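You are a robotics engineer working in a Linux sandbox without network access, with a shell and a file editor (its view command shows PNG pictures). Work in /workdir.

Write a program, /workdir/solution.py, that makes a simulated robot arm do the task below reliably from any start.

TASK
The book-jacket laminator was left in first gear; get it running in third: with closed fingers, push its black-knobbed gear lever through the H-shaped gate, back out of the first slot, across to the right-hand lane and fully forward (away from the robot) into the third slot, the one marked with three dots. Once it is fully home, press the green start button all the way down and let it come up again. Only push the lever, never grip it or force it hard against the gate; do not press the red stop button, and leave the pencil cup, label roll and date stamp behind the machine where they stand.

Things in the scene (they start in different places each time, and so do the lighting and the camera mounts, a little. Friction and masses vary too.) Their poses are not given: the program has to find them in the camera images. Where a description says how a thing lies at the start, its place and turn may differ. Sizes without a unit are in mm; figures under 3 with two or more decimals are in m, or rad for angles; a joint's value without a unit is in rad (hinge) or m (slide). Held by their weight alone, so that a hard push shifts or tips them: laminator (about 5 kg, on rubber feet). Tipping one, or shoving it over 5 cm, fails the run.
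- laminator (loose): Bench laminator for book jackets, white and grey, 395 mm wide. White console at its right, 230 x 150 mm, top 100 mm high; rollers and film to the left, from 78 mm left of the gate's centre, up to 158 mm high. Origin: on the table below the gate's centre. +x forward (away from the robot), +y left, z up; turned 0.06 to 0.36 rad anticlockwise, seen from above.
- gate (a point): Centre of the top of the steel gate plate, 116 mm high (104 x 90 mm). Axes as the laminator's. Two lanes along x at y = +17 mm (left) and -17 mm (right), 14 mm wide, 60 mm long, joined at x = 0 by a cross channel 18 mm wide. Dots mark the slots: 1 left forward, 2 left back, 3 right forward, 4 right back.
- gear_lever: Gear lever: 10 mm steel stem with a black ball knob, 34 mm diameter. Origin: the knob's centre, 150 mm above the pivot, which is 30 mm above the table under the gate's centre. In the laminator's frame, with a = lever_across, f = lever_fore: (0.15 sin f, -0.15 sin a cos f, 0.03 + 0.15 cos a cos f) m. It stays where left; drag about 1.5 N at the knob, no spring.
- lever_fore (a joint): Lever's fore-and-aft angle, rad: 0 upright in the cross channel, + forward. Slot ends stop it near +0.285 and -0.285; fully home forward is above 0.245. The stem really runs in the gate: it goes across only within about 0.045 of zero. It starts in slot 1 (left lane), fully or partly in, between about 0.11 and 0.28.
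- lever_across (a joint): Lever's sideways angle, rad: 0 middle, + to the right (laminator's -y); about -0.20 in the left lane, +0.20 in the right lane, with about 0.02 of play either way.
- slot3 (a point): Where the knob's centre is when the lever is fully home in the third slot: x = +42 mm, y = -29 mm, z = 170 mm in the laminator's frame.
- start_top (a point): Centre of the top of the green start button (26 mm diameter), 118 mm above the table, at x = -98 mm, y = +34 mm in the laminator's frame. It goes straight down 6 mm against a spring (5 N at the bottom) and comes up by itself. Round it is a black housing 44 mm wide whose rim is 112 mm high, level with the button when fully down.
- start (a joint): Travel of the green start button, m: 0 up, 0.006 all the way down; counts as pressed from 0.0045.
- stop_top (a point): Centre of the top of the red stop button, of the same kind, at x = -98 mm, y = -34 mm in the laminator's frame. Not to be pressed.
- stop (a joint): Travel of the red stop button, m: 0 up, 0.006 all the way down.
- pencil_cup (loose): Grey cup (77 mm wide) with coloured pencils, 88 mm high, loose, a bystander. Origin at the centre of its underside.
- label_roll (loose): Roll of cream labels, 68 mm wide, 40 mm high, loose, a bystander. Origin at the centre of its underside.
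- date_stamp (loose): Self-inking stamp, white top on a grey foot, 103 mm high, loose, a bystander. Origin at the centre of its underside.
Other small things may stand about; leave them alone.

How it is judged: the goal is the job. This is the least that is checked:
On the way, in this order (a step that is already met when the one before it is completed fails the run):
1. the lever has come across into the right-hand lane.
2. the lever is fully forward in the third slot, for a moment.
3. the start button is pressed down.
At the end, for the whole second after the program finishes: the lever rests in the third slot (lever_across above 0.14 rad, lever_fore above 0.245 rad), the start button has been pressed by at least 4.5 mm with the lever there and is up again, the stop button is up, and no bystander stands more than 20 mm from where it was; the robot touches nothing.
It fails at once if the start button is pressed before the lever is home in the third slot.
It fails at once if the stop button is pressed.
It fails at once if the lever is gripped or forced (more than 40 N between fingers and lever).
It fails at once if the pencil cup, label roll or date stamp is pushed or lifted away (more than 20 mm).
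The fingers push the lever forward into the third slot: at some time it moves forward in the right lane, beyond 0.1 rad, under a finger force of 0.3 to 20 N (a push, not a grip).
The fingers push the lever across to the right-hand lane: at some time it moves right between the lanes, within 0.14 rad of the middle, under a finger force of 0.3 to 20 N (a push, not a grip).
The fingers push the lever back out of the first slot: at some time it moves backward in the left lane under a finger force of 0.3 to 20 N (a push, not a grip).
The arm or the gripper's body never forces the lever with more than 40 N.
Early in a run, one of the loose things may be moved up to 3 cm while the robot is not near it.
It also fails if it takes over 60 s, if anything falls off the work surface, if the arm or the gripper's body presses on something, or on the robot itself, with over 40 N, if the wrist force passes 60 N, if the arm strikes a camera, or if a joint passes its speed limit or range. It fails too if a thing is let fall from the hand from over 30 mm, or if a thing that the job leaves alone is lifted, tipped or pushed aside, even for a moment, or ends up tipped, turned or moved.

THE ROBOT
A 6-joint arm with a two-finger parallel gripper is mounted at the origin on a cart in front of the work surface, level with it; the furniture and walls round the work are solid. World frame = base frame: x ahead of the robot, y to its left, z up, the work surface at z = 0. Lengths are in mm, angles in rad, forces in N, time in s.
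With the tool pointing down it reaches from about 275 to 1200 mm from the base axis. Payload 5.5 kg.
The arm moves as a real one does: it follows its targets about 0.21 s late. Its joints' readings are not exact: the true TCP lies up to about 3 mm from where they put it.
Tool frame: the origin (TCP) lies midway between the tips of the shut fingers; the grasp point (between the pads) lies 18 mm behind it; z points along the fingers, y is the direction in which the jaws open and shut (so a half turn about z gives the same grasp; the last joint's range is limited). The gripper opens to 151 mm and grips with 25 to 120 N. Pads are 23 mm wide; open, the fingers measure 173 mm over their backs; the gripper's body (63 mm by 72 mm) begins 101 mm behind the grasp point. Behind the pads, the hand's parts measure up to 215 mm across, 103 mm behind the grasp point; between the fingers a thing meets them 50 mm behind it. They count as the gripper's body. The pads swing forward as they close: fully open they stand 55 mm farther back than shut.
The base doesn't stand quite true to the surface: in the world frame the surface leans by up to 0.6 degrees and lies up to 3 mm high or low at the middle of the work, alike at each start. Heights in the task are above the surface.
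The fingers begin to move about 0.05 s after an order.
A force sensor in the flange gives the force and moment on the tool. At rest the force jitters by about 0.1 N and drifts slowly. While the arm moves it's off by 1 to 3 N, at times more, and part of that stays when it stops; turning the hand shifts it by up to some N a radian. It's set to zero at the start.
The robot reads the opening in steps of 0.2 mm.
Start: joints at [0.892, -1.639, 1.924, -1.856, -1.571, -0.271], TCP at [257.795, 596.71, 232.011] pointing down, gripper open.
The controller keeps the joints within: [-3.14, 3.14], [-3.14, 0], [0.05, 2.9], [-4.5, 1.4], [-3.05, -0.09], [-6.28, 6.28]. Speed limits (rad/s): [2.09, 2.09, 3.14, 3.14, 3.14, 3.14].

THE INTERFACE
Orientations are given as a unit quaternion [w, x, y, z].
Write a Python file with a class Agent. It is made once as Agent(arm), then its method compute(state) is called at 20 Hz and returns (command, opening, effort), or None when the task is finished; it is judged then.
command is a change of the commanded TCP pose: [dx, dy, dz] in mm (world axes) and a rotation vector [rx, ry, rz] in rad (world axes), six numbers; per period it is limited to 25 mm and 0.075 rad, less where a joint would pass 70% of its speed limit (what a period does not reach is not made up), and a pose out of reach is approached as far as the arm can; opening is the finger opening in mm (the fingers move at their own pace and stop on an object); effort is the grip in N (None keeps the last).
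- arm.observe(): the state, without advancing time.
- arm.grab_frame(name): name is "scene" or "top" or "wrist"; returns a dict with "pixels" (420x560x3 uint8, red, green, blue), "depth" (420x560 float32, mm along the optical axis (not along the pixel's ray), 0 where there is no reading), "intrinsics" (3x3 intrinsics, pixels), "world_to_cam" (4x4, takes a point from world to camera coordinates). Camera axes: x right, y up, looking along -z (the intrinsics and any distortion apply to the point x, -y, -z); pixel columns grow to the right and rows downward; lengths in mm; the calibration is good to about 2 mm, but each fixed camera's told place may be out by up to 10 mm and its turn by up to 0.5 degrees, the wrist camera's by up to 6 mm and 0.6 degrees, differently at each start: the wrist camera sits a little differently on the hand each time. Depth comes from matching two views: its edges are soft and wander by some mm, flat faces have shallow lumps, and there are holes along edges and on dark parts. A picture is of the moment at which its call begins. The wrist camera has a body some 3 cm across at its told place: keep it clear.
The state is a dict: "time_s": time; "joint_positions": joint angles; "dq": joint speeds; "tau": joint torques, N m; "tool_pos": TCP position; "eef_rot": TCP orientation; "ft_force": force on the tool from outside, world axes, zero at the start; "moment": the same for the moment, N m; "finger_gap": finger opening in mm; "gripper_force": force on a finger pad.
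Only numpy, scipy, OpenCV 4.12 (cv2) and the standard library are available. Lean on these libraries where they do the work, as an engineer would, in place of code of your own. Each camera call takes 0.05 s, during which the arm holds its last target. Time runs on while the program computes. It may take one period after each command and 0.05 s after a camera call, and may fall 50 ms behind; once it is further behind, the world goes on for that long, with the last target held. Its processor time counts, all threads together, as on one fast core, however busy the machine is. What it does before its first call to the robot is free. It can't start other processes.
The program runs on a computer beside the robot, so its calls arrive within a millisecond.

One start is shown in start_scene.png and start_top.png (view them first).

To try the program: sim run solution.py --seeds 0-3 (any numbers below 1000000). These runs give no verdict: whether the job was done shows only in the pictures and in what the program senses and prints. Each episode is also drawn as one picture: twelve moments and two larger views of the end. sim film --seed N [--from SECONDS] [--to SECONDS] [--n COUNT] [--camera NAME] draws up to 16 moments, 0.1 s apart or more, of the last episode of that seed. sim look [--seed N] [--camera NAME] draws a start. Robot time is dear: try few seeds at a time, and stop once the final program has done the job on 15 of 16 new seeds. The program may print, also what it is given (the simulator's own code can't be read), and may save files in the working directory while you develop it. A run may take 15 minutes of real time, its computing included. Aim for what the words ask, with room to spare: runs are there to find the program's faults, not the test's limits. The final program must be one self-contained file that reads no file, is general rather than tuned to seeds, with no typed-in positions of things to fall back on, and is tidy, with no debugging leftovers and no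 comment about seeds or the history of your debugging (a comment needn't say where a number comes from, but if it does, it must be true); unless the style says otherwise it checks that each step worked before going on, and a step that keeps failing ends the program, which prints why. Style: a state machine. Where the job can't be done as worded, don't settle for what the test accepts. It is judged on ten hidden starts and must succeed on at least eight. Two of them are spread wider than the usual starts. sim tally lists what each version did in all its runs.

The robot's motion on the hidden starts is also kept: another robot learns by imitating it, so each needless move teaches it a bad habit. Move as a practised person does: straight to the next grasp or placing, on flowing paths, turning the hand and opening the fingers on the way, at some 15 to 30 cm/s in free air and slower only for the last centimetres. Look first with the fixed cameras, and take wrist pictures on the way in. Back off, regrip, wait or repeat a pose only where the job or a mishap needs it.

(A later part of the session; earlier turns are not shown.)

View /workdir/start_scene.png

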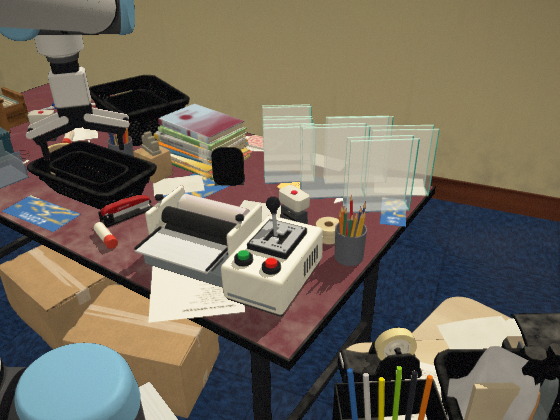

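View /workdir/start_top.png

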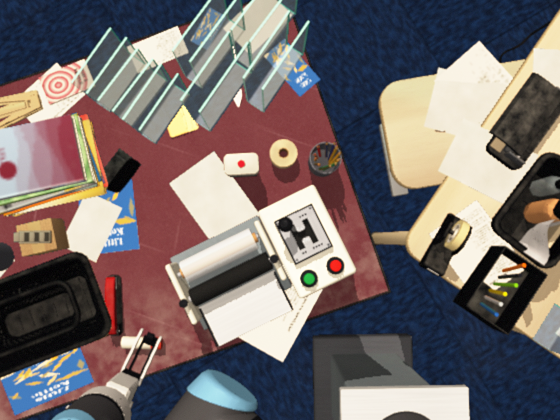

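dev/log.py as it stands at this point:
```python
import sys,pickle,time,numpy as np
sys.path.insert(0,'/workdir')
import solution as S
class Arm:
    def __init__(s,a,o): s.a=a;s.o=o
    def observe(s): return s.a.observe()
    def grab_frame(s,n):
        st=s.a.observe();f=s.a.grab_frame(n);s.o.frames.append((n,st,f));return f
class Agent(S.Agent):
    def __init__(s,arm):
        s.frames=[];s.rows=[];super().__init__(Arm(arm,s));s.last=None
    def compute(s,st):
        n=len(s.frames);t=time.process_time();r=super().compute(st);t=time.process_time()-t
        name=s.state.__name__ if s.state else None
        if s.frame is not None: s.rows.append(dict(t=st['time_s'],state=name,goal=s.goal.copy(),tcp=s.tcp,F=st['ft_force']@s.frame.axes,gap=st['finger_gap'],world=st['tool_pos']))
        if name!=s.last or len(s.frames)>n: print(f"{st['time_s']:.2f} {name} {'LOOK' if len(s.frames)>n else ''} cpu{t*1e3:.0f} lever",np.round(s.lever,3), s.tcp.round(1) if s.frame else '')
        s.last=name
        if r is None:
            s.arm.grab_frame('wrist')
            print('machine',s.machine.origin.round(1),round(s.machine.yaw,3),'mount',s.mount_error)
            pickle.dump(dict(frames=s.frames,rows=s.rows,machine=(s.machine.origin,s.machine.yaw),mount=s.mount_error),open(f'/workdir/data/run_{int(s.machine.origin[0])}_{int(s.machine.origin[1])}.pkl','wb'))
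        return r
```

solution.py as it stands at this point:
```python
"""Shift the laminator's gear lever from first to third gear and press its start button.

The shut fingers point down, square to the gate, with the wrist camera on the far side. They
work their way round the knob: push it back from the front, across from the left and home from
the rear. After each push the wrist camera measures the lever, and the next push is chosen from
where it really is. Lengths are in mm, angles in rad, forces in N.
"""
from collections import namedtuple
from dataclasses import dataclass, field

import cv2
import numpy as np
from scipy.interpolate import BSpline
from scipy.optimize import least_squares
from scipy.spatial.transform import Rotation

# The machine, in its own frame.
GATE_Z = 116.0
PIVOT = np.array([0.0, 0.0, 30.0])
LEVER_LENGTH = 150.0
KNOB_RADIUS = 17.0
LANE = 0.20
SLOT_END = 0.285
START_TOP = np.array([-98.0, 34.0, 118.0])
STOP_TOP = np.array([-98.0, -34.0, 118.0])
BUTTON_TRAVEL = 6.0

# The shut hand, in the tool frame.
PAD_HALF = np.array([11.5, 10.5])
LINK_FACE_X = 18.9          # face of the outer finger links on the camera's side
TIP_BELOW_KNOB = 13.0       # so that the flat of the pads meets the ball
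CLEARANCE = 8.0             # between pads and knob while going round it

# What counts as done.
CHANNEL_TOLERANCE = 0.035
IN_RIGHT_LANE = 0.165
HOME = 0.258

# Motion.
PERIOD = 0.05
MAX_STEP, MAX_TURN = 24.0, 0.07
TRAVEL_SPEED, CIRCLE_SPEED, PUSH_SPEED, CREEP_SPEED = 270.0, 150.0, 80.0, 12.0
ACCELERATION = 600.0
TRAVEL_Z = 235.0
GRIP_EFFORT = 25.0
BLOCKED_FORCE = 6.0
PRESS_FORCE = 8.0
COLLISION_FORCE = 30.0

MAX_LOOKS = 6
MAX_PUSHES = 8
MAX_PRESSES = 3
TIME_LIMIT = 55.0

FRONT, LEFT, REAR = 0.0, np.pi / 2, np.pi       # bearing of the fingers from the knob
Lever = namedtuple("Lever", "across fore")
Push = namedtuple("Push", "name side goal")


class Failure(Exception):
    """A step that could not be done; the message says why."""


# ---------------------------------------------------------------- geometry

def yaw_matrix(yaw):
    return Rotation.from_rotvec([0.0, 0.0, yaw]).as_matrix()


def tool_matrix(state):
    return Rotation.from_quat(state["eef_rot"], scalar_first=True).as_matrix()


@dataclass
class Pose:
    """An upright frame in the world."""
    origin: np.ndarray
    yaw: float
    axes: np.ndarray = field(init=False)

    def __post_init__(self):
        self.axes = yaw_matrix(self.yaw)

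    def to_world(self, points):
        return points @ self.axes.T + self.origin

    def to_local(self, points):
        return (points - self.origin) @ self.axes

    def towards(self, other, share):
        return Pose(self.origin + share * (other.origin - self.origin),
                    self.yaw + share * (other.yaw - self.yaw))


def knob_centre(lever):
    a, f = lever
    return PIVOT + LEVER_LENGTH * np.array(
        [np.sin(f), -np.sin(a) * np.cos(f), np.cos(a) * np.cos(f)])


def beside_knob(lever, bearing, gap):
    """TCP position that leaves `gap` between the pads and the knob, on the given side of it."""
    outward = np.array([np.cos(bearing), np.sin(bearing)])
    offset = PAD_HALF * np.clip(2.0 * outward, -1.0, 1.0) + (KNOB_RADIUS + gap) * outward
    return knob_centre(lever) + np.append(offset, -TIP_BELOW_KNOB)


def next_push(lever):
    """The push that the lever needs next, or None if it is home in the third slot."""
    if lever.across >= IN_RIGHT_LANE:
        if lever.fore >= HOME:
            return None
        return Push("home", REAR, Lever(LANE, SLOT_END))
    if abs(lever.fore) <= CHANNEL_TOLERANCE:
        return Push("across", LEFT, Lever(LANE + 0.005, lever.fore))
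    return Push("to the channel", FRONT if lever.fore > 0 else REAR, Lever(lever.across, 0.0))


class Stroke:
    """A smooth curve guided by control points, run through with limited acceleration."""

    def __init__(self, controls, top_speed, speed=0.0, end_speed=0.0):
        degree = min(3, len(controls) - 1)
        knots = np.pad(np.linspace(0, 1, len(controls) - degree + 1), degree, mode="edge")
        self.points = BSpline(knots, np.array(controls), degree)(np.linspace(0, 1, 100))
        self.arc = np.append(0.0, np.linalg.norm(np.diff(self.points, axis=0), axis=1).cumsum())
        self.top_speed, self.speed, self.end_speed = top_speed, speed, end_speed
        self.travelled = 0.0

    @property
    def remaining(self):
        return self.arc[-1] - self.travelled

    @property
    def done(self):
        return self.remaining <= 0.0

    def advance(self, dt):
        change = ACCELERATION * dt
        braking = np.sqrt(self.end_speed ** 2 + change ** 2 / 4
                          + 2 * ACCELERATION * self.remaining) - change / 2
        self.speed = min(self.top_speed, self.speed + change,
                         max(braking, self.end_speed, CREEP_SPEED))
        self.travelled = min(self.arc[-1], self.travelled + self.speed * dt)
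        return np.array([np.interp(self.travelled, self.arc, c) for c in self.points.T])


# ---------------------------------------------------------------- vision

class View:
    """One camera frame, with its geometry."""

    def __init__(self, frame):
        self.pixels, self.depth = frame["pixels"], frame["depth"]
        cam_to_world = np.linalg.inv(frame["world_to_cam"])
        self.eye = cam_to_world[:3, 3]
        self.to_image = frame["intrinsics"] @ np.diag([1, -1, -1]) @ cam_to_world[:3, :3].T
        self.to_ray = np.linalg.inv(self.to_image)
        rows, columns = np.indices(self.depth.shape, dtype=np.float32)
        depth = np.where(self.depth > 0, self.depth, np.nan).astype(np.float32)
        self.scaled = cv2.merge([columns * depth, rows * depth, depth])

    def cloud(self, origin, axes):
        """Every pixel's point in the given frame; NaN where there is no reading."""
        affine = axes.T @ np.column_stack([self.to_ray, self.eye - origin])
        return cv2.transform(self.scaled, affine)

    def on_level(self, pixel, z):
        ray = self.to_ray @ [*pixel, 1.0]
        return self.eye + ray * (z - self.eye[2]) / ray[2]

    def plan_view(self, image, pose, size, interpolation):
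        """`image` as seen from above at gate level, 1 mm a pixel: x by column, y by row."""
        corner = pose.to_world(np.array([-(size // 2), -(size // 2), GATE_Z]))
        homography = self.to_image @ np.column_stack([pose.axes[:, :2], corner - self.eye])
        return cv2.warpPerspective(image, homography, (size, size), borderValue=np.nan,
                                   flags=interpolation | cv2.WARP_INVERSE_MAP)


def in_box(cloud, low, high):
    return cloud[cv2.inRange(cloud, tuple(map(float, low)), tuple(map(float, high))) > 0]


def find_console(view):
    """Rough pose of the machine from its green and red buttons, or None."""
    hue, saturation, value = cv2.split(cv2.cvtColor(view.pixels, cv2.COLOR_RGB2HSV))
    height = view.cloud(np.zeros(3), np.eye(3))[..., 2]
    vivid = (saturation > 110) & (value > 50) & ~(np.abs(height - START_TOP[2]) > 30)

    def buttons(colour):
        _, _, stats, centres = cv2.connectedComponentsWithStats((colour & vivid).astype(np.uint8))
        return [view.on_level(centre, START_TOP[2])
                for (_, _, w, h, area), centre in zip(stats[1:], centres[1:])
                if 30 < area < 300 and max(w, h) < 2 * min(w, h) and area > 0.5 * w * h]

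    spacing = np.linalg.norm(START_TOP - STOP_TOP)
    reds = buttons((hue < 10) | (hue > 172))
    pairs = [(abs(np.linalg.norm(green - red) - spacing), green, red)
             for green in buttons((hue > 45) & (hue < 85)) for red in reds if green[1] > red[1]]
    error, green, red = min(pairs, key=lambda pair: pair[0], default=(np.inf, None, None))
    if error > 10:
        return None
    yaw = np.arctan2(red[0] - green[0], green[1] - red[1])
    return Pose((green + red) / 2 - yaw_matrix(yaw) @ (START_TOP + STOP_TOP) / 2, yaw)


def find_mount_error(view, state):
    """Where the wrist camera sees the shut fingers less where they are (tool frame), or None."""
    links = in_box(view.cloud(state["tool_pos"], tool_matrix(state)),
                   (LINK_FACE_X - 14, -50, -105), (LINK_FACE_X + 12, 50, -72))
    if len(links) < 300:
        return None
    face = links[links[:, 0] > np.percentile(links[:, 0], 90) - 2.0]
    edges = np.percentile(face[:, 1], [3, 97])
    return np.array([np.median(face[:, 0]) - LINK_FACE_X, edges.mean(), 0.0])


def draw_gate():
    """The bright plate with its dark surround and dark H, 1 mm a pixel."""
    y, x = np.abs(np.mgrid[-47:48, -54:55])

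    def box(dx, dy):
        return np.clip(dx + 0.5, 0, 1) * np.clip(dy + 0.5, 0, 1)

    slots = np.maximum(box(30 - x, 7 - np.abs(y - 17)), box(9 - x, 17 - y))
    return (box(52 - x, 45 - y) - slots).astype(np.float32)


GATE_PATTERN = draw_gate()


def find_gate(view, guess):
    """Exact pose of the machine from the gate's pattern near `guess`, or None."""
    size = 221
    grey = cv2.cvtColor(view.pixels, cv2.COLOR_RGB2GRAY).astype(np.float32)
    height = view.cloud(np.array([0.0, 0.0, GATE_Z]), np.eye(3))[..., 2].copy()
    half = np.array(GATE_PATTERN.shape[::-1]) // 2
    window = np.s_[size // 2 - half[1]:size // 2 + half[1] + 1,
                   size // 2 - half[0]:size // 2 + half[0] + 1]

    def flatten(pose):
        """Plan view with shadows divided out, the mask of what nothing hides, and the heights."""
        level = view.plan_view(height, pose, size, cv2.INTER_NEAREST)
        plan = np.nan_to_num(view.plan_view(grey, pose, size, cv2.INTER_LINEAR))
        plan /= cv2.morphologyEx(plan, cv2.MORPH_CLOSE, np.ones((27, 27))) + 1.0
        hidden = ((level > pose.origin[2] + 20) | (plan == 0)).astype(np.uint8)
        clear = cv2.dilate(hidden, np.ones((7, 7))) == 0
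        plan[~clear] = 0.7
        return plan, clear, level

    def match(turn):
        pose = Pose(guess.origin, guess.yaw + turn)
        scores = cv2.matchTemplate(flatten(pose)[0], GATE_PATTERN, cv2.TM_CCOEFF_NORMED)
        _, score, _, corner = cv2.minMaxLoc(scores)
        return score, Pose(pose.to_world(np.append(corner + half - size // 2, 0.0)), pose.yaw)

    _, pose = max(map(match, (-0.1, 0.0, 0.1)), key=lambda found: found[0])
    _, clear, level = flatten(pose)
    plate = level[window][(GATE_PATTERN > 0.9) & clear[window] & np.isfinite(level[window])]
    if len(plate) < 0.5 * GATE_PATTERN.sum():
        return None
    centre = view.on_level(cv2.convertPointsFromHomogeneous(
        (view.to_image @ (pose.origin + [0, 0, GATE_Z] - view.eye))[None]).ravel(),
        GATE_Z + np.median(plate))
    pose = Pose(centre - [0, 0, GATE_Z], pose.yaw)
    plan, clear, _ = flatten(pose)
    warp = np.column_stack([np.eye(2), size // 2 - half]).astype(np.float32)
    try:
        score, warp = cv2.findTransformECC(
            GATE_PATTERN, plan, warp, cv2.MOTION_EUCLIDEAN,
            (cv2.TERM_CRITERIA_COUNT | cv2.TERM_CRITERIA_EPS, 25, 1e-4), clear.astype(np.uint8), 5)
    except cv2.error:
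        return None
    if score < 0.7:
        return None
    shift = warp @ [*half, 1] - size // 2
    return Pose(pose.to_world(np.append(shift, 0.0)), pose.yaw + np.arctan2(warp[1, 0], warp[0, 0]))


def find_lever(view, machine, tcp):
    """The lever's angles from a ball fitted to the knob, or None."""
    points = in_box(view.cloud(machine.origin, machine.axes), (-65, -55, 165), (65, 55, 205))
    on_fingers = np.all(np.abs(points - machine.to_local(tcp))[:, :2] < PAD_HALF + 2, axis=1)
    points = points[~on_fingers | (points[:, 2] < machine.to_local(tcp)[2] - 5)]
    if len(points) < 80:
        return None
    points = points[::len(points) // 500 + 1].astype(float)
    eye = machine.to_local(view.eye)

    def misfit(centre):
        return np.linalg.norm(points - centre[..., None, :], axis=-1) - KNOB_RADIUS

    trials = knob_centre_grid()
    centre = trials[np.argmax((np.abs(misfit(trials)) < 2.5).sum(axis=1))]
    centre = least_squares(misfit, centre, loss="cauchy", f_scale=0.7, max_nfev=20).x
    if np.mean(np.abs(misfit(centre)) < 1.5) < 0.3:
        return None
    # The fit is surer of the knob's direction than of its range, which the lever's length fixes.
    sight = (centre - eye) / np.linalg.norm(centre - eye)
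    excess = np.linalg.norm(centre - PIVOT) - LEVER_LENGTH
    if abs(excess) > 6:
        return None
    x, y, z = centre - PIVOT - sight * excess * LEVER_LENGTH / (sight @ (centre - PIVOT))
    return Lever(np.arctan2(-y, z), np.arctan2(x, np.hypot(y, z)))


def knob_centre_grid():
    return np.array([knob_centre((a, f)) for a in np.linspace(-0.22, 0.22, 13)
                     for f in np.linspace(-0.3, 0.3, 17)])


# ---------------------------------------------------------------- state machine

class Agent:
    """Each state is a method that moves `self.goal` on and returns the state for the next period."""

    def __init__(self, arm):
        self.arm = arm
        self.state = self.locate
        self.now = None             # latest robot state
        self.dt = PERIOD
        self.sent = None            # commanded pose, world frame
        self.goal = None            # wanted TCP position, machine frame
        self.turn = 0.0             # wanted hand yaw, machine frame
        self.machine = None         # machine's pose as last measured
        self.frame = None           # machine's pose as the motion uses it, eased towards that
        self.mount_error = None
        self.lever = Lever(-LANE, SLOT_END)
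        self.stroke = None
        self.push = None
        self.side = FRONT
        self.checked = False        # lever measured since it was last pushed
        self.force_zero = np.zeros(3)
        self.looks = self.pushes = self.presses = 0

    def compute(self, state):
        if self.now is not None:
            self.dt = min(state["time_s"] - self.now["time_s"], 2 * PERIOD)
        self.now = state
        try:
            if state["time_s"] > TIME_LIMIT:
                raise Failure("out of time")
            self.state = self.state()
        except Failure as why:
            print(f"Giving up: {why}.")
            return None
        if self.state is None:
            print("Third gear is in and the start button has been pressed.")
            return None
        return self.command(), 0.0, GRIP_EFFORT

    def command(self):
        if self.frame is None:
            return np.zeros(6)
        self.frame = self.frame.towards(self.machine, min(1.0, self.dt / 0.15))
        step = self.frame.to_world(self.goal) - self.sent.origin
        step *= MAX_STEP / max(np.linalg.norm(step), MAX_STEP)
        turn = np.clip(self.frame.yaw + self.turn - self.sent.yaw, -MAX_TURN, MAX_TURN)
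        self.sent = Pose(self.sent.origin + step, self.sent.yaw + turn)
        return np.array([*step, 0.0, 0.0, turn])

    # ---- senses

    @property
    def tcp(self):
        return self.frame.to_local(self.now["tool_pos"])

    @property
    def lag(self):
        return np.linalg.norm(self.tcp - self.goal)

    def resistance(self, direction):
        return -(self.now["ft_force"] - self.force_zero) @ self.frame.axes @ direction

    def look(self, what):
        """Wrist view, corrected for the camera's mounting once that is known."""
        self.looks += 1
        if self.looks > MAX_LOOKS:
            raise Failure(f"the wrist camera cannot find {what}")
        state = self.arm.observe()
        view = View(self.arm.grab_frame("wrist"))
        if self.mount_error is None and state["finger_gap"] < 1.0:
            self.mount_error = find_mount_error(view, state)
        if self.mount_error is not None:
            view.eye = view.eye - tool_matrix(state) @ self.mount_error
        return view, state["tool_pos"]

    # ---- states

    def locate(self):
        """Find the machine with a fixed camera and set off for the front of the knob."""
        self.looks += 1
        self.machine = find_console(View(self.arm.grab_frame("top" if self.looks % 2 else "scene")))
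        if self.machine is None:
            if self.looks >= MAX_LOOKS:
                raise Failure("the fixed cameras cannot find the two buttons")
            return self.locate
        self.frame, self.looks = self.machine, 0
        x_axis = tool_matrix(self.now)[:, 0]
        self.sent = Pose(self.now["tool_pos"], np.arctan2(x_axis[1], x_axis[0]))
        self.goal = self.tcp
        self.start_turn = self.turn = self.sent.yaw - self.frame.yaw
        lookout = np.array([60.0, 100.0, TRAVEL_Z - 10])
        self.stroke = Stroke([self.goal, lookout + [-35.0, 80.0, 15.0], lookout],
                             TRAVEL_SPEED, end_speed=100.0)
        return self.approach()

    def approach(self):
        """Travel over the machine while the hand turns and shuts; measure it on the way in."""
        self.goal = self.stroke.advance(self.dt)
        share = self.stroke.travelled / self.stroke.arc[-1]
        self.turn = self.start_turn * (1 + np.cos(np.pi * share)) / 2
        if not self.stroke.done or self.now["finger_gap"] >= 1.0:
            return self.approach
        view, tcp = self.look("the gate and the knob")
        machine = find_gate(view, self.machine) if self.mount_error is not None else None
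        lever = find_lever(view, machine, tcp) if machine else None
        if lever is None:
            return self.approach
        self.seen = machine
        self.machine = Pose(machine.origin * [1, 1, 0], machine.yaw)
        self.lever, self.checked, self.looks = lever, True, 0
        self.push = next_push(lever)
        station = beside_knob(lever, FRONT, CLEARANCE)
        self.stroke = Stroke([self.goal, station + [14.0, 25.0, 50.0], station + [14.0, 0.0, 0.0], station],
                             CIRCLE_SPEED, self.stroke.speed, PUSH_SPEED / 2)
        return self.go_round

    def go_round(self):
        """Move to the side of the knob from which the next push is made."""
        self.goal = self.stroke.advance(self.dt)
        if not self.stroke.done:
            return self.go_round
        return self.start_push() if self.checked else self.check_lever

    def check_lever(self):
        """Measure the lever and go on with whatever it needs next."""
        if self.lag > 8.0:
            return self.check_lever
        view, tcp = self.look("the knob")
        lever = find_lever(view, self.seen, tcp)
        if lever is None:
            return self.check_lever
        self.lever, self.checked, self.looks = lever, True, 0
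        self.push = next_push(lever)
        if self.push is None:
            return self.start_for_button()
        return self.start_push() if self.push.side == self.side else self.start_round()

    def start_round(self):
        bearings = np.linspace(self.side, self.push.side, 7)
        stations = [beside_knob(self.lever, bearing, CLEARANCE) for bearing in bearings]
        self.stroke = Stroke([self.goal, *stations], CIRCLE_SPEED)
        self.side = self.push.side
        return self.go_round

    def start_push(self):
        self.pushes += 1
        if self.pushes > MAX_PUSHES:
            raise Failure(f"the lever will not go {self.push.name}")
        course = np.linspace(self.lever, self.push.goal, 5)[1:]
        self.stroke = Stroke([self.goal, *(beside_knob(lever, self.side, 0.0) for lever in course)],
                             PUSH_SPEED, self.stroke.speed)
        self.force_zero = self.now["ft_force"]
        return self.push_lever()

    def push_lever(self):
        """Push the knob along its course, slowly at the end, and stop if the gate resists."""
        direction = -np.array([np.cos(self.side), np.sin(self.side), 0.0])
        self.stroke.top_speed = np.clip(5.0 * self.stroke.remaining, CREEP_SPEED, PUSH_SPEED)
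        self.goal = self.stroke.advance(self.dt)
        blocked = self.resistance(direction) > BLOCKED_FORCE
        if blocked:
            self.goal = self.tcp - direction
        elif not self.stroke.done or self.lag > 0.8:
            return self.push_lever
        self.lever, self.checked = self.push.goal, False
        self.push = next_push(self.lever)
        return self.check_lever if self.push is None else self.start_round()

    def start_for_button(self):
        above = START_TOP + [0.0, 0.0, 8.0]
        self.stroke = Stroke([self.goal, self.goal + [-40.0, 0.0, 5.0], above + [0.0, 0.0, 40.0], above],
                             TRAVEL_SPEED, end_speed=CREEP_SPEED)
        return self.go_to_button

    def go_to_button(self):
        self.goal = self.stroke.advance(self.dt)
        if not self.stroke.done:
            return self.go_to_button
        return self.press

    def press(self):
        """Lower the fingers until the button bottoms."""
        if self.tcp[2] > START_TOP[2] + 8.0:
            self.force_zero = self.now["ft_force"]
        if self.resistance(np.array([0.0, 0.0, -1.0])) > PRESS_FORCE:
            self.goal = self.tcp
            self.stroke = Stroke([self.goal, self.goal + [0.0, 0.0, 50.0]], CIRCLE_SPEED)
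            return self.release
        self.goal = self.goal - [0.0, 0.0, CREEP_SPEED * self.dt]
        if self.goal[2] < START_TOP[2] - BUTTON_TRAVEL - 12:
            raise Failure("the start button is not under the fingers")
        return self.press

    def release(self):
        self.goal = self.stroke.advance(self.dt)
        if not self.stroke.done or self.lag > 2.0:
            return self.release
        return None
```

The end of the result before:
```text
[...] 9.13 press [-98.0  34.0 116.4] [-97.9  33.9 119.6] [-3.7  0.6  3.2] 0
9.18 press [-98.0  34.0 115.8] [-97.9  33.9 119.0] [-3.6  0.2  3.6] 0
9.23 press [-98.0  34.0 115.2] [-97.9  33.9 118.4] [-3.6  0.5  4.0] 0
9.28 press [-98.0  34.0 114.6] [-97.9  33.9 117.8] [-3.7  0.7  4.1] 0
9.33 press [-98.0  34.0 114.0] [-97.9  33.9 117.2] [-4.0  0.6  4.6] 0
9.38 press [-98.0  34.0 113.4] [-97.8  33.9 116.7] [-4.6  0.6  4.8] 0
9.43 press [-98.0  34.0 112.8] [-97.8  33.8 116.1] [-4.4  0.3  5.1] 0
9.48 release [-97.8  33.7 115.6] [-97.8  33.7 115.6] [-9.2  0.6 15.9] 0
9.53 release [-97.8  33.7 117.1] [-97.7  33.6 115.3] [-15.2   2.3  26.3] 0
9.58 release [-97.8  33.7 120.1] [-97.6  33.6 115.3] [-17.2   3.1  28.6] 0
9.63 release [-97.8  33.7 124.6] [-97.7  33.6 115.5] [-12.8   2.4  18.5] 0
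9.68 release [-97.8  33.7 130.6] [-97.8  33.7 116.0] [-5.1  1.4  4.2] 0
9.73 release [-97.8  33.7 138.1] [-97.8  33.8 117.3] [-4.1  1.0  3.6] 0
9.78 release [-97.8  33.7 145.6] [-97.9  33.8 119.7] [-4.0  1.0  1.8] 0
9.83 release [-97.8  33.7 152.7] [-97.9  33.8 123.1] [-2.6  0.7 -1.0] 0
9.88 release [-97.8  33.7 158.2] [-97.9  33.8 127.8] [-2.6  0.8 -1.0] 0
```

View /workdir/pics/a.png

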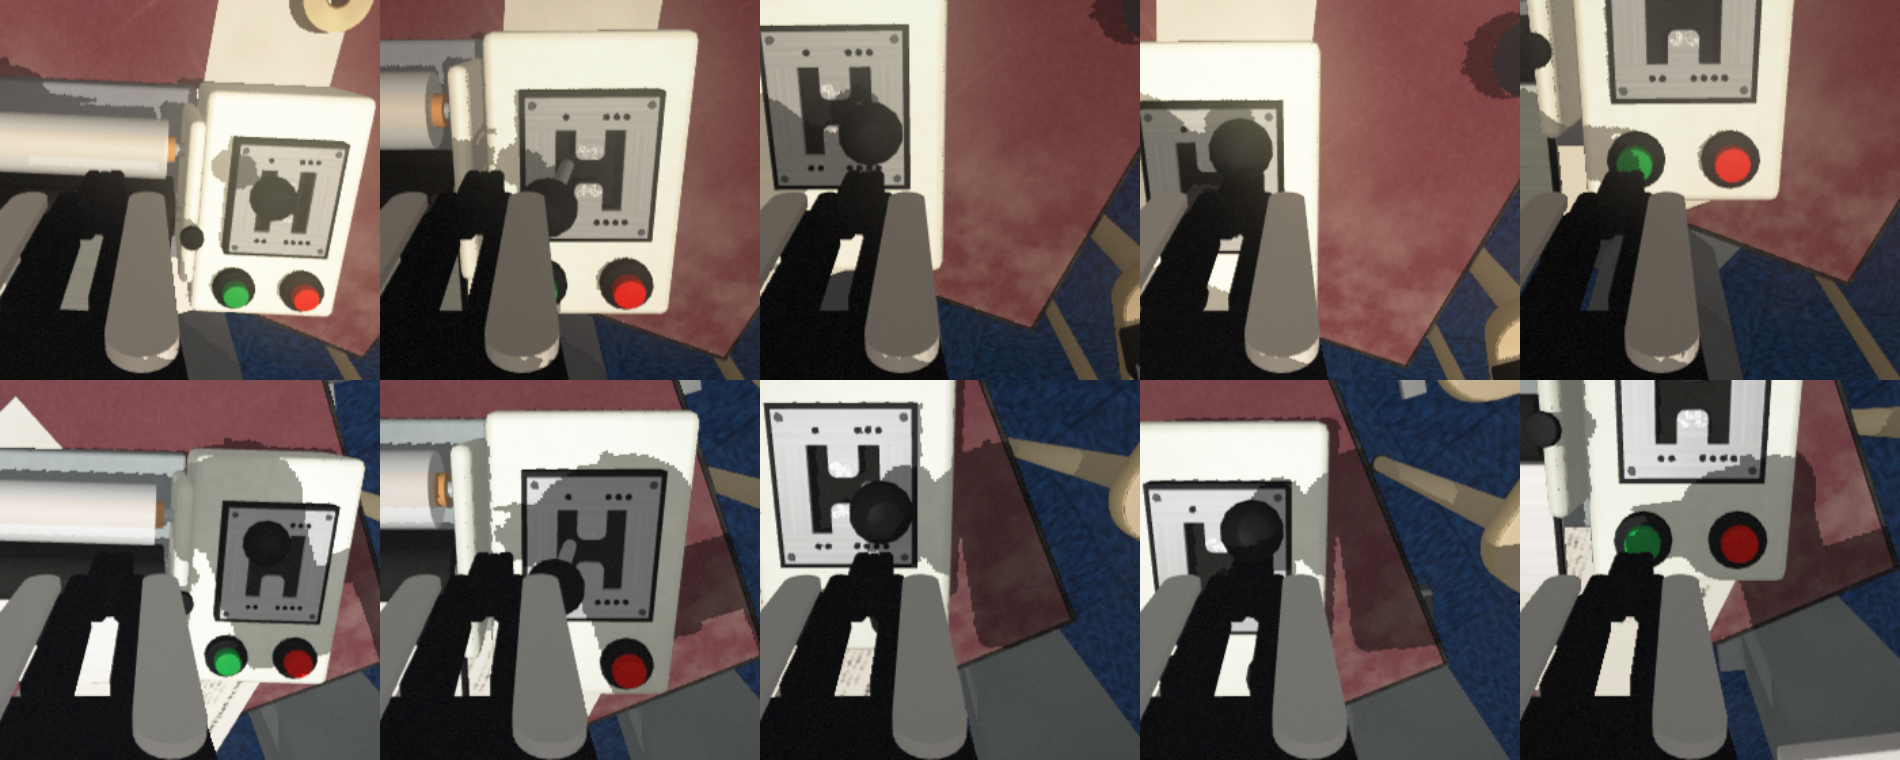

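```bash
cd /workdir; cat > solution.py <<'E'
"""Shift the laminator's gear lever from first to third gear and press its start button.

The shut fingers point down, square to the gate, with the wrist camera on the far side. They
work their way round the knob: push it back from the front, across from the left and home from
the rear. After each push the wrist camera measures the lever, and the next push is chosen from
where it really is. Lengths are in mm, angles in rad, forces in N.
"""
from collections import namedtuple

import cv2
import numpy as np
from scipy.interpolate import BSpline
from scipy.optimize import least_squares
from scipy.spatial.transform import Rotation

# The machine, in its own frame.
GATE_Z = 116.0
PIVOT = np.array([0.0, 0.0, 30.0])
LEVER_LENGTH = 150.0
KNOB_RADIUS = 17.0
LANE = 0.20
SLOT_END = 0.285
START_TOP = np.array([-98.0, 34.0, 118.0])
STOP_TOP = np.array([-98.0, -34.0, 118.0])
BUTTON_TRAVEL = 6.0

# The shut hand, in the tool frame.
PAD_HALF = np.array([11.0, 9.2])
LINK_FACE_X = 21.2          # face of the outer finger links on the camera's side
FORK_Z = -39.2              # where the two fingers meet, above the pads
TIP_BELOW_KNOB = 14.0       # so that the flat of the pads meets the ball
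CLEARANCE = 8.0             # between pads and knob while going round it

# What counts as done.
CHANNEL_TOLERANCE = 0.03
IN_RIGHT_LANE = 0.17
HOME = 0.26

# Motion and touch.
PERIOD = 0.05
MAX_STEP, MAX_TURN = 24.0, 0.07
TRAVEL_SPEED, CIRCLE_SPEED, PUSH_SPEED = 270.0, 160.0, 75.0
TOUCH_SPEED, CREEP_SPEED = 20.0, 5.0
ACCELERATION = 700.0
LOOKOUT = np.array([58.0, 105.0, 228.0])    # left of the gate and clear above the knob
UP = np.array([0.0, 0.0, 1.0])
GRIP_EFFORT = 25.0
TOUCH_FORCE, BLOCKED_FORCE, PRESS_FORCE, COLLISION_FORCE = 2.2, 6.0, 7.5, 35.0

# When to give up.
MAX_LOOKS, MAX_PUSHES, MAX_PRESSES = 6, 8, 3
TIME_LIMIT = 55.0

FRONT, LEFT, REAR = 0.0, np.pi / 2, np.pi       # bearing of the fingers from the knob
Lever = namedtuple("Lever", "across fore")
Push = namedtuple("Push", "name side goal to_stop")


class Failure(Exception):
    """A step that could not be done; the message says why."""


# ---------------------------------------------------------------- geometry

def yaw_matrix(yaw):
    return Rotation.from_rotvec(yaw * UP).as_matrix()


def tool_matrix(state):
    return Rotation.from_quat(state["eef_rot"], scalar_first=True).as_matrix()


class Pose:
    """An upright frame in the world."""

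    def __init__(self, origin, yaw):
        self.origin, self.yaw, self.axes = origin, yaw, yaw_matrix(yaw)

    def to_world(self, point):
        return self.axes @ point + self.origin

    def to_local(self, point):
        return (point - self.origin) @ self.axes


def knob_centre(lever):
    a, f = lever
    return PIVOT + LEVER_LENGTH * np.array(
        [np.sin(f), -np.sin(a) * np.cos(f), np.cos(a) * np.cos(f)])


def beside_knob(lever, bearing, gap):
    """TCP position that leaves `gap` between the pads and the knob, on the given side of it."""
    outward = np.array([np.cos(bearing), np.sin(bearing)])
    offset = PAD_HALF * np.clip(2.0 * outward, -1.0, 1.0) + (KNOB_RADIUS + gap) * outward
    return knob_centre(lever) + np.append(offset, -TIP_BELOW_KNOB)


def next_push(lever):
    """The push that the lever needs next, or None if it is home in the third slot."""
    if lever.across >= IN_RIGHT_LANE:
        if lever.fore >= HOME:
            return None
        return Push("home", REAR, Lever(LANE, SLOT_END + 0.015), True)
    if abs(lever.fore) <= CHANNEL_TOLERANCE:
        return Push("across", LEFT, Lever(LANE + 0.005, lever.fore), False)
    side = FRONT if lever.fore > 0 else REAR
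    return Push("to the cross channel", side, Lever(lever.across, 0.0), False)


class Stroke:
    """A smooth curve guided by control points, run through with limited acceleration."""

    def __init__(self, controls, top_speed, speed=0.0, end_speed=0.0):
        degree = min(3, len(controls) - 1)
        knots = np.pad(np.linspace(0, 1, len(controls) - degree + 1), degree, mode="edge")
        self.points = BSpline(knots, np.array(controls), degree)(np.linspace(0, 1, 100))
        self.arc = np.append(0.0, np.linalg.norm(np.diff(self.points, axis=0), axis=1).cumsum())
        self.top_speed, self.speed, self.end_speed = top_speed, speed, end_speed
        self.travelled = 0.0

    @property
    def remaining(self):
        return self.arc[-1] - self.travelled

    @property
    def done(self):
        return self.remaining <= 0.0

    def advance(self, dt):
        change = ACCELERATION * dt
        braking = np.sqrt(self.end_speed ** 2 + change ** 2 / 4
                          + 2 * ACCELERATION * self.remaining) - change / 2
        self.speed = min(self.top_speed, self.speed + change,
                         max(braking, self.end_speed, TOUCH_SPEED))
        self.travelled = min(self.arc[-1], self.travelled + self.speed * dt)
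        return np.array([np.interp(self.travelled, self.arc, axis) for axis in self.points.T])


# ---------------------------------------------------------------- vision

class View:
    """One camera frame, with its geometry."""

    def __init__(self, frame):
        self.pixels = frame["pixels"]
        cam_to_world = np.linalg.inv(frame["world_to_cam"])
        self.eye = cam_to_world[:3, 3]
        self.to_image = frame["intrinsics"] @ np.diag([1, -1, -1]) @ cam_to_world[:3, :3].T
        self.to_ray = np.linalg.inv(self.to_image)
        depth = np.where(frame["depth"] > 0, frame["depth"], np.nan).astype(np.float32)
        rows, columns = np.indices(depth.shape, dtype=np.float32)
        self.scaled_pixels = cv2.merge([columns * depth, rows * depth, depth])

    def cloud(self, origin, axes):
        """Every pixel's point in the given frame; NaN where there is no reading."""
        affine = axes.T @ np.column_stack([self.to_ray, self.eye - origin])
        return cv2.transform(self.scaled_pixels, affine)

    def on_level(self, ray, z):
        """Where a line of sight reaches the height z."""
        return self.eye + ray * (z - self.eye[2]) / ray[2]

    def plan_view(self, image, pose, reach, interpolation):
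        """`image` as seen from above at gate level, 1 mm a pixel: x by column, y by row."""
        corner = pose.to_world(np.array([-reach, -reach, GATE_Z]))
        homography = self.to_image @ np.column_stack([pose.axes[:, :2], corner - self.eye])
        return cv2.warpPerspective(image, homography, (2 * reach + 1,) * 2, borderValue=np.nan,
                                   flags=interpolation | cv2.WARP_INVERSE_MAP)

    def colours(self):
        """Masks of the green and of the red pixels."""
        hue, saturation, value = cv2.split(cv2.cvtColor(self.pixels, cv2.COLOR_RGB2HSV))
        vivid = (saturation > 100) & (value > 40)
        return vivid & (hue > 45) & (hue < 85), vivid & ((hue < 10) | (hue > 172))


def in_box(cloud, low, high):
    """The points of a cloud that lie between two corners."""
    inside = cv2.inRange(cloud, tuple(map(float, low)), tuple(map(float, high)))
    return cloud[(inside > 0) & np.isfinite(cloud[..., 2])]


def find_console(view):
    """Rough pose of the machine from its green and red buttons, or None."""
    wrong_height = np.abs(view.cloud(np.zeros(3), np.eye(3))[..., 2] - START_TOP[2]) > 30

    def buttons(colour):
        mask = (colour & ~wrong_height).astype(np.uint8)
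        _, _, stats, centres = cv2.connectedComponentsWithStats(mask)
        return [view.on_level(view.to_ray @ [*centre, 1.0], START_TOP[2])
                for (_, _, w, h, area), centre in zip(stats[1:], centres[1:])
                if 30 < area < 300 and max(w, h) < 2 * min(w, h) and area > 0.5 * w * h]

    greens, reds = map(buttons, view.colours())
    spacing = np.linalg.norm(START_TOP - STOP_TOP)
    pairs = [(abs(np.linalg.norm(green - red) - spacing), green, red)
             for green in greens for red in reds if green[1] > red[1]]
    error, green, red = min(pairs, key=lambda pair: pair[0], default=(np.inf, None, None))
    if error > 10:
        return None
    yaw = np.arctan2(red[0] - green[0], green[1] - red[1])
    return Pose((green + red) / 2 - yaw_matrix(yaw) @ (START_TOP + STOP_TOP) / 2, yaw)


def find_mount_error(view, state):
    """Where the wrist camera sees the shut fingers less where they are (tool frame), or None."""
    cloud = view.cloud(state["tool_pos"], tool_matrix(state))
    links = in_box(cloud, (LINK_FACE_X - 14, -50, -105), (LINK_FACE_X + 12, 50, -72))
    if len(links) < 300:
        return None
    face = links[links[:, 0] > np.percentile(links[:, 0], 90) - 2.0]
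    x = np.median(face[:, 0]) - LINK_FACE_X
    y = np.percentile(face[:, 1], [3, 97]).mean()
    fork = in_box(cloud, (x - 5, y - 3, FORK_Z - 15), (x + 6, y + 3, FORK_Z + 12))
    return np.array([x, y, np.median(fork[:, 2]) - FORK_Z if len(fork) >= 10 else 0.0])


def draw_gate():
    """The bright plate with its dark surround and dark H, 1 mm a pixel."""
    y, x = np.abs(np.mgrid[-47:48, -54:55])

    def box(dx, dy):
        return np.clip(dx + 0.5, 0, 1) * np.clip(dy + 0.5, 0, 1)

    slots = np.maximum(box(30 - x, 7 - np.abs(y - 17)), box(9 - x, 17 - y))
    return (box(52 - x, 45 - y) - slots).astype(np.float32)


GATE_PATTERN = draw_gate()
KNOB_PLACES = np.array([knob_centre((a, f)) for a in np.linspace(-0.22, 0.22, 13)
                        for f in np.linspace(-0.3, 0.3, 17)])


def find_gate(view, guess):
    """Exact pose of the machine from the gate's pattern near `guess`, or None."""
    reach = 110
    grey = cv2.cvtColor(view.pixels, cv2.COLOR_RGB2GRAY).astype(np.float32)
    height = view.cloud(GATE_Z * UP, np.eye(3))[..., 2].copy()
    half = np.array(GATE_PATTERN.shape[::-1]) // 2
    left, top = reach - half

    def flatten(pose):
        """Plan view with shadows divided out, the mask of what nothing hides, and the heights."""
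        level = view.plan_view(height, pose, reach, cv2.INTER_NEAREST)
        plan = np.nan_to_num(view.plan_view(grey, pose, reach, cv2.INTER_LINEAR))
        plan /= cv2.morphologyEx(plan, cv2.MORPH_CLOSE, np.ones((27, 27))) + 1.0
        hidden = ((level > pose.origin[2] + 20) | (plan == 0)).astype(np.uint8)
        clear = cv2.dilate(hidden, np.ones((7, 7))) == 0
        plan[~clear] = 0.7
        return plan, clear, level

    def match(turn):
        pose = Pose(guess.origin, guess.yaw + turn)
        scores = cv2.matchTemplate(flatten(pose)[0], GATE_PATTERN, cv2.TM_CCOEFF_NORMED)
        _, score, _, corner = cv2.minMaxLoc(scores)
        return score, Pose(pose.to_world(np.append(corner + half - reach, 0.0)), pose.yaw)

    # Search for the pattern, take the plate's height from the depth, then align it finely.
    _, pose = max(map(match, (-0.1, 0.0, 0.1)), key=lambda found: found[0])
    _, clear, level = (image[top:-top, left:-left] for image in flatten(pose))
    plate = level[(GATE_PATTERN > 0.9) & clear & np.isfinite(level)]
    if len(plate) < 0.5 * GATE_PATTERN.sum():
        return None
    centre = view.on_level(pose.to_world(GATE_Z * UP) - view.eye, GATE_Z + np.median(plate))
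    pose = Pose(centre - GATE_Z * UP, pose.yaw)
    plan, clear, _ = flatten(pose)
    criteria = (cv2.TERM_CRITERIA_COUNT | cv2.TERM_CRITERIA_EPS, 25, 1e-4)
    try:
        score, warp = cv2.findTransformECC(
            GATE_PATTERN, plan, np.float32([[1, 0, left], [0, 1, top]]), cv2.MOTION_EUCLIDEAN,
            criteria, clear.astype(np.uint8), 5)
    except cv2.error:
        return None
    if score < 0.7:
        return None
    shift = np.append(warp @ [*half, 1] - reach, 0.0)
    return Pose(pose.to_world(shift), pose.yaw + np.arctan2(warp[1, 0], warp[0, 0]))


def find_lever(view, machine, tool_pos):
    """The lever's angles from a ball fitted to the knob, or None."""
    points = in_box(view.cloud(machine.origin, machine.axes), (-65, -55, 165), (65, 55, 205))
    from_tcp = points - machine.to_local(tool_pos)
    on_fingers = np.all(np.abs(from_tcp[:, :2]) < PAD_HALF + 3, axis=1) & (from_tcp[:, 2] > -5)
    points = points[~on_fingers]
    if len(points) < 80:
        return None
    points = points[::len(points) // 400 + 1].astype(float)

    def misfit(centre):
        return np.linalg.norm(points - centre[..., None, :], axis=-1) - KNOB_RADIUS

    centre = KNOB_PLACES[np.argmax((np.abs(misfit(KNOB_PLACES)) < 2.5).sum(axis=1))]
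    centre = least_squares(misfit, centre, loss="cauchy", f_scale=0.7, max_nfev=20).x
    excess = np.linalg.norm(centre - PIVOT) - LEVER_LENGTH
    if np.mean(np.abs(misfit(centre)) < 1.5) < 0.3 or abs(excess) > 6:
        return None
    # The fit is surer of the knob's direction than of its range, which the lever's length fixes.
    sight = centre - machine.to_local(view.eye)
    x, y, z = centre - PIVOT - sight * excess * LEVER_LENGTH / (sight @ (centre - PIVOT))
    return Lever(np.arctan2(-y, z), np.arctan2(x, np.hypot(y, z)))


def find_start_height(view, machine):
    """Height of the green button's top, or None."""
    cloud = view.cloud(machine.origin, machine.axes)
    cloud[~view.colours()[0]] = np.nan
    top = in_box(cloud, START_TOP - 12, START_TOP + 12)
    return np.median(top[:, 2]) if len(top) >= 30 else None


# ---------------------------------------------------------------- state machine

class Agent:
    """Each state is a method that moves `goal` on and returns the state for the next period.

    locate -> approach -> go_round -> (check_lever) -> push_lever -> go_round ... until
    check_lever finds the lever home -> go_to_button -> press -> release -> check_button
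    """

    def __init__(self, arm):
        cv2.setNumThreads(1)
        self.arm = arm
        self.state = self.locate
        self.now = None             # latest robot state
        self.dt = PERIOD
        self.machine = None         # pose of the machine
        self.mount_error = None
        self.sent = None            # commanded pose, world frame
        self.goal = None            # wanted TCP position, machine frame
        self.turn = 0.0             # wanted hand yaw, machine frame
        self.start_turn = 0.0
        self.stroke = None
        self.lever = None
        self.measured = False       # whether the lever has been seen since it was last pushed
        self.push = None
        self.side = FRONT
        self.force_zero = np.zeros(3)
        self.touch_z = None         # TCP height at which the button began to resist
        self.pressed = False
        self.looks = self.pushes = self.presses = 0

    def compute(self, state):
        if self.now is not None:
            self.dt = min(state["time_s"] - self.now["time_s"], 2 * PERIOD)
        self.now = state
        try:
            if state["time_s"] > TIME_LIMIT:
                raise Failure("out of time")
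            if np.linalg.norm(state["ft_force"] - self.force_zero) > COLLISION_FORCE:
                raise Failure("the hand has run into something")
            self.state = self.state()
        except Failure as why:
            print(f"Giving up: {why}.")
            return None
        if self.state is None:
            print("Third gear is in and the start button has been pressed.")
            return None
        return self.command(), 0.0, GRIP_EFFORT

    def command(self):
        if self.machine is None:
            return np.zeros(6)
        step = self.machine.to_world(self.goal) - self.sent.origin
        step *= MAX_STEP / max(np.linalg.norm(step), MAX_STEP)
        turn = np.clip(self.machine.yaw + self.turn - self.sent.yaw, -MAX_TURN, MAX_TURN)
        self.sent = Pose(self.sent.origin + step, self.sent.yaw + turn)
        return np.append(step, turn * UP)

    # ---- senses

    @property
    def tcp(self):
        return self.machine.to_local(self.now["tool_pos"])

    @property
    def lag(self):
        return np.linalg.norm(self.tcp - self.goal)

    def resistance(self, direction):
        """Force against a motion in the given direction (machine frame)."""
        return (self.force_zero - self.now["ft_force"]) @ self.machine.axes @ direction

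    def count_look(self, what):
        self.looks += 1
        if self.looks > MAX_LOOKS:
            raise Failure(f"cannot find {what} in the pictures")

    def look(self, what):
        """Wrist view, corrected for the camera's mounting once that is known."""
        self.count_look(what)
        view = View(self.arm.grab_frame("wrist"))
        if self.mount_error is None:
            self.mount_error = find_mount_error(view, self.now)
        if self.mount_error is not None:
            view.eye = view.eye - tool_matrix(self.now) @ self.mount_error
        return view

    def adopt_machine(self, machine):
        """Work in a new pose of the machine without moving the hand."""
        self.machine = machine
        self.goal = machine.to_local(self.sent.origin)
        self.turn = self.sent.yaw - machine.yaw

    def adopt_lever(self, lever, measured):
        self.lever, self.measured, self.push = lever, measured, next_push(lever)
        self.looks = 0

    # ---- states

    def locate(self):
        """Find the machine with a fixed camera and set off."""
        self.count_look("the two buttons")
        machine = find_console(View(self.arm.grab_frame("top" if self.looks % 2 else "scene")))
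        if machine is None:
            return self.locate
        x_axis = tool_matrix(self.now)[:, 0]
        self.sent = Pose(self.now["tool_pos"], np.arctan2(x_axis[1], x_axis[0]))
        self.adopt_machine(machine)
        self.start_turn, self.looks = self.turn, 0
        self.stroke = Stroke([self.goal, LOOKOUT + [-30.0, 80.0, 20.0], LOOKOUT],
                             TRAVEL_SPEED, end_speed=CIRCLE_SPEED)
        return self.approach()

    def approach(self):
        """Travel over the machine while the hand turns and shuts; measure it on the way in."""
        if self.stroke.done and self.now["finger_gap"] < 1.0:
            view = self.look("the fingers, the gate and the knob")
            machine = find_gate(view, self.machine) if self.mount_error is not None else None
            lever = find_lever(view, machine, self.now["tool_pos"]) if machine else None
            if lever is not None:
                self.adopt_machine(machine)
                self.adopt_lever(lever, measured=True)
                return self.start_descent()
        self.goal = self.stroke.advance(self.dt)
        share = self.stroke.travelled / self.stroke.arc[-1]
        self.turn = self.start_turn * (1 + np.cos(np.pi * share)) / 2
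        return self.approach

    def start_descent(self):
        if self.push is None or self.push.side != FRONT:
            raise Failure("the lever is not in the first slot")
        station = beside_knob(self.lever, FRONT, CLEARANCE)
        controls = [self.goal, station + [8.0, 25.0, 50.0], station + [10.0, 0.0, 0.0], station]
        self.stroke = Stroke(controls, CIRCLE_SPEED, self.stroke.speed, PUSH_SPEED / 2)
        return self.go_round()

    def start_round(self):
        bearings = np.linspace(self.side, self.push.side, 7)
        stations = [beside_knob(self.lever, bearing, CLEARANCE) for bearing in bearings]
        self.stroke = Stroke([self.goal, *stations], CIRCLE_SPEED)
        self.side = self.push.side
        return self.go_round()

    def go_round(self):
        """Move to the side of the knob from which the next push is made."""
        self.goal = self.stroke.advance(self.dt)
        self.turn *= 0.7
        if not self.stroke.done:
            return self.go_round
        return self.start_push if self.measured else self.check_lever

    def check_lever(self):
        """Measure the lever and go on with whatever it needs next."""
        if self.lag > 9.0:
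            return self.check_lever
        lever = find_lever(self.look("the knob"), self.machine, self.now["tool_pos"])
        if lever is None:
            return self.check_lever
        self.adopt_lever(lever, measured=True)
        if self.push is None:
            return self.start_for_button()
        return self.start_push() if self.push.side == self.side else self.start_round()

    def start_push(self):
        self.pushes += 1
        if self.pushes > MAX_PUSHES:
            raise Failure(f"the lever will not go {self.push.name}")
        course = np.linspace(self.lever, self.push.goal, 5)
        contacts = [beside_knob(lever, self.side, 0.0) for lever in course]
        self.stroke = Stroke([self.goal, *contacts], PUSH_SPEED, self.stroke.speed)
        if self.pushes == 1 or self.lag > 2.0:
            self.force_zero = self.now["ft_force"]
        return self.push_lever()

    def push_lever(self):
        """Push the knob along its course, creeping up to an end stop; stop if the gate resists."""
        direction = -np.array([np.cos(self.side), np.sin(self.side), 0.0])
        if self.push.to_stop:
            self.stroke.top_speed = np.clip(8.0 * (self.stroke.remaining - 1.5),
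                                            CREEP_SPEED, PUSH_SPEED)
        self.goal = self.stroke.advance(self.dt)
        if self.resistance(direction) > BLOCKED_FORCE:
            self.goal = self.tcp - 2.0 * direction
        elif not self.stroke.done or self.lag > 1.5:
            return self.push_lever
        self.adopt_lever(self.push.goal, measured=False)
        return self.check_lever if self.push is None else self.start_round()

    def start_for_button(self):
        self.presses += 1
        if self.presses > MAX_PRESSES:
            raise Failure("the start button will not go down")
        above = START_TOP + 7.0 * UP
        away = self.goal + [0.4 * (above[0] - self.goal[0]), 0.0, 0.0]
        self.stroke = Stroke([self.goal, away, above + 35.0 * UP, above],
                             TRAVEL_SPEED, end_speed=TOUCH_SPEED)
        self.touch_z, self.pressed = None, False
        return self.go_to_button()

    def go_to_button(self):
        """Draw back from the knob and swing over to just above the start button."""
        self.goal = self.stroke.advance(self.dt)
        self.turn *= 0.7
        return self.press if self.stroke.done else self.go_to_button

    def press(self):
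        """Go down until the spring is felt, on through its travel, and creep until it bottoms."""
        if self.tcp[2] > START_TOP[2] + 7.0:
            self.force_zero = (self.force_zero + self.now["ft_force"]) / 2
        force = self.resistance(-UP)
        if self.touch_z is None and force > TOUCH_FORCE:
            self.touch_z = self.tcp[2]
        if force > PRESS_FORCE or self.goal[2] < START_TOP[2] - BUTTON_TRAVEL - 12.0:
            self.pressed = force > PRESS_FORCE and self.touch_z - self.tcp[2] > BUTTON_TRAVEL / 3
            self.goal = self.tcp
            self.stroke = Stroke([self.goal, self.goal + 50.0 * UP], CIRCLE_SPEED)
            return self.release
        bottom = (START_TOP[2] - 1.0 if self.touch_z is None else self.touch_z) - 4.5
        drop = np.clip(self.goal[2] - bottom, CREEP_SPEED * self.dt, TOUCH_SPEED * self.dt)
        self.goal = self.goal - drop * UP
        return self.press

    def release(self):
        """Lift the fingers clear of the button."""
        self.goal = self.stroke.advance(self.dt)
        return self.check_button if self.stroke.done and self.lag < 6.0 else self.release

    def check_button(self):
        """Finish once the pressed button is seen to be up again; aim anew if it was missed."""
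        view = self.look("the start button")
        machine = find_gate(view, self.machine) or self.machine
        if not self.pressed:
            self.adopt_machine(machine)
            return self.start_for_button()
        height = find_start_height(view, machine)
        if height is None:
            return self.check_button
        if height < START_TOP[2] - BUTTON_TRAVEL / 2:
            raise Failure("the start button has not come up again")
        return None
E
sed -i 's/s\.frame\b/s.machine/g; s/np.round(s.lever,3)/s.lever and np.round(s.lever,3)/' dev/log.py
python3 - <<'E'
import re
p='/workdir/dev/log.py';s=open(p).read()
s=s.replace("if name!=s.last or len(s.frames)>n:","if len(s.frames)>n or r is None:")
s=s.replace("            s.arm.grab_frame('wrist')\n","""            v=S.View(s.frames[-1][2]);v.eye=v.eye-S.tool_matrix(st)@s.mount_error;g=S.find_gate(v,s.machine) or s.machine
            c=S.find_console(S.View(s.frames[0][2]))
            print('final lever',np.round(S.find_lever(v,g,st['tool_pos']) or 0,3),'gate shift',s.machine.to_local(g.origin).round(1),'coarse off',c and s.machine.to_local(c.origin).round(0),c and round(c.yaw-s.machine.yaw,2),'btn',S.find_start_height(v,g),'touch',s.touch_z,'bottom',round(min(q['tcp'][2] for q in s.rows),1))
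            F=np.array([q['F'] for q in s.rows]);names=[q['state'] for q in s.rows];ip=names.index('go_to_button') if 'go_to_button' in names else len(F);F0=np.median(F[ip:],0)
            print('peak lever',np.linalg.norm(F[names.index('push_lever'):ip+4]-F0,axis=1).max().round(1),'peak button',np.linalg.norm(F[ip+4:]-F0,axis=1).max().round(1))
""")
s=s.replace("'mount',s.mount_error)","'mount',s.mount_error.round(1))")
open(p,'w').write(s)
E
mkdir -p old; mv data/run_* old/; sim run dev/log.py --seeds 2-5
```

```text
seed 2: ran (11.88 s, 0.58 s of it while the program computed)
  peaks (forces smoothed over 0.04 s; joint_speed as a share of its limit): {'wrist_N': 16.36, 'joint_speed': 0.19}
  printed:
    0.00 approach LOOK cpu942 lever None [-250.8  346.7  232. ]
    2.22 go_round LOOK cpu778 lever [-0.214  0.218] [ 43.7 137.7 229.5]
    4.57 push_lever LOOK cpu75 lever [-0.222 -0.004] [  6.4  64.3 162.6]
    6.57 push_lever LOOK cpu177 lever [0.208 0.012] [-34.5 -24.4 162.9]
    7.72 go_to_button LOOK cpu95 lever [0.204 0.287] [ 13.9 -28.7 156.8]
    Third gear is in and the start button has been pressed.
    10.47 None LOOK cpu83 lever [0.204 0.287] [-97.4  33.9 159. ]
    final lever [0.211 0.284] gate shift [-0.2  0.2 -1.2] coarse off [ 7.  1. -4.] 0.01 btn 120.75433 touch 118.15351728228704 bottom 112.2
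    peak lever 11.0 peak button 16.5
    machine [583.1 323.8   3.8] 0.254 mount [-5.1  1.3  2. ]
seed 3: ran (11.22 s, 0.68 s of it while the program computed)
  peaks (forces smoothed over 0.04 s; joint_speed as a share of its limit): {'wrist_N': 16.46, 'joint_speed': 0.21}
  printed:
    0.00 approach LOOK cpu1039 lever None [-40.9 376.3 232. ]
    1.88 go_round LOOK cpu769 lever [-0.221  0.168] [ 39.3 131.7 230.8]
    4.08 push_lever LOOK cpu1120 lever [-0.221 -0.002] [  6.4  65.2 162.4]
    6.08 push_lever LOOK cpu702 lever [0.204 0.008] [-34.  -24.4 162.9]
    7.22 go_to_button LOOK cpu38 lever [0.2   0.281] [ 14.  -28.7 156.9]
    Third gear is in and the start button has been pressed.
    9.78 None LOOK cpu1057 lever [0.2   0.281] [-97.5  33.7 159.4]
    final lever [0.2  0.28] gate shift [-0.5 -0.9 -0.8] coarse off [-5. -9. -3.] 0.01 btn 121.00586 touch 117.20415400402666 bottom 112.6
    peak lever 10.3 peak button 16.8
    machine [487.7 307.2   2.8] 0.537 mount [-0.   0.7 -1.8]
seed 4: ran (11.51 s, 0.61 s of it while the program computed)
  peaks (forces smoothed over 0.04 s; joint_speed as a share of its limit): {'wrist_N': 13.43, 'joint_speed': 0.17}
  printed:
    0.00 approach LOOK cpu1095 lever None [-200.7  388.1  232. ]
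    2.26 go_round LOOK cpu473 lever [-0.205  0.165] [ 34.2 145.1 230. ]
    4.51 push_lever LOOK cpu681 lever [-0.212  0.003] [  6.4  63.  163. ]
    6.46 push_lever LOOK cpu33 lever [0.207 0.002] [-33.4 -24.4 162.9]
    7.56 go_to_button LOOK cpu753 lever [0.206 0.278] [ 13.6 -28.8 157. ]
    Third gear is in and the start button has been pressed.
    10.16 None LOOK cpu71 lever [0.206 0.278] [-97.5  33.8 159. ]
    final lever [0.204 0.284] gate shift [-0.5  0.2 -0.9] coarse off [-6.  6. -4.] -0.01 btn 120.94556 touch 117.1828693286566 bottom 112.2
    peak lever 11.8 peak button 14.5
    machine [601.1 314.    3.7] 0.41 mount [0.4 0.5 6.5]
seed 5: ran (11.62 s, 0.42 s of it while the program computed)
  peaks (forces smoothed over 0.04 s; joint_speed as a share of its limit): {'wrist_N': 14.97, 'joint_speed': 0.27}
  printed:
    0.00 approach LOOK cpu1103 lever None [-310.1  300.1  232. ]
    2.23 go_round LOOK cpu401 lever [-0.224  0.166] [ 34.5 133.4 229.1]
    4.42 push_lever LOOK cpu76 lever [-0.224  0.003] [  6.4  65.7 162.3]
    6.42 push_lever LOOK cpu541 lever [0.207 0.009] [-33.4 -24.4 163. ]
    7.58 go_to_button LOOK cpu1146 lever [0.208 0.287] [ 14.1 -28.7 156.8]
    Third gear is in and the start button has been pressed.
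    10.28 None LOOK cpu66 lever [0.208 0.287] [-97.6  34.1 158.4]
    final lever [0.197 0.282] gate shift [-0.5 -1.4 -1.1] coarse off [-1. -1. -4.] -0.0 btn 120.97298 touch 117.12032258135976 bottom 111.5
    peak lever 10.2 peak button 15.6
    machine [530.7 262.2   4.2] -0.118 mount [3.9 2.2 3.5]
seed 2 drawn, picture: /workdir/pics/film_14_2.png
seed 3 drawn, picture: /workdir/pics/film_14_3.png
seed 4 drawn, picture: /workdir/pics/film_14_4.png
seed 5 drawn, picture: /workdir/pics/film_14_5.png
4 run
```

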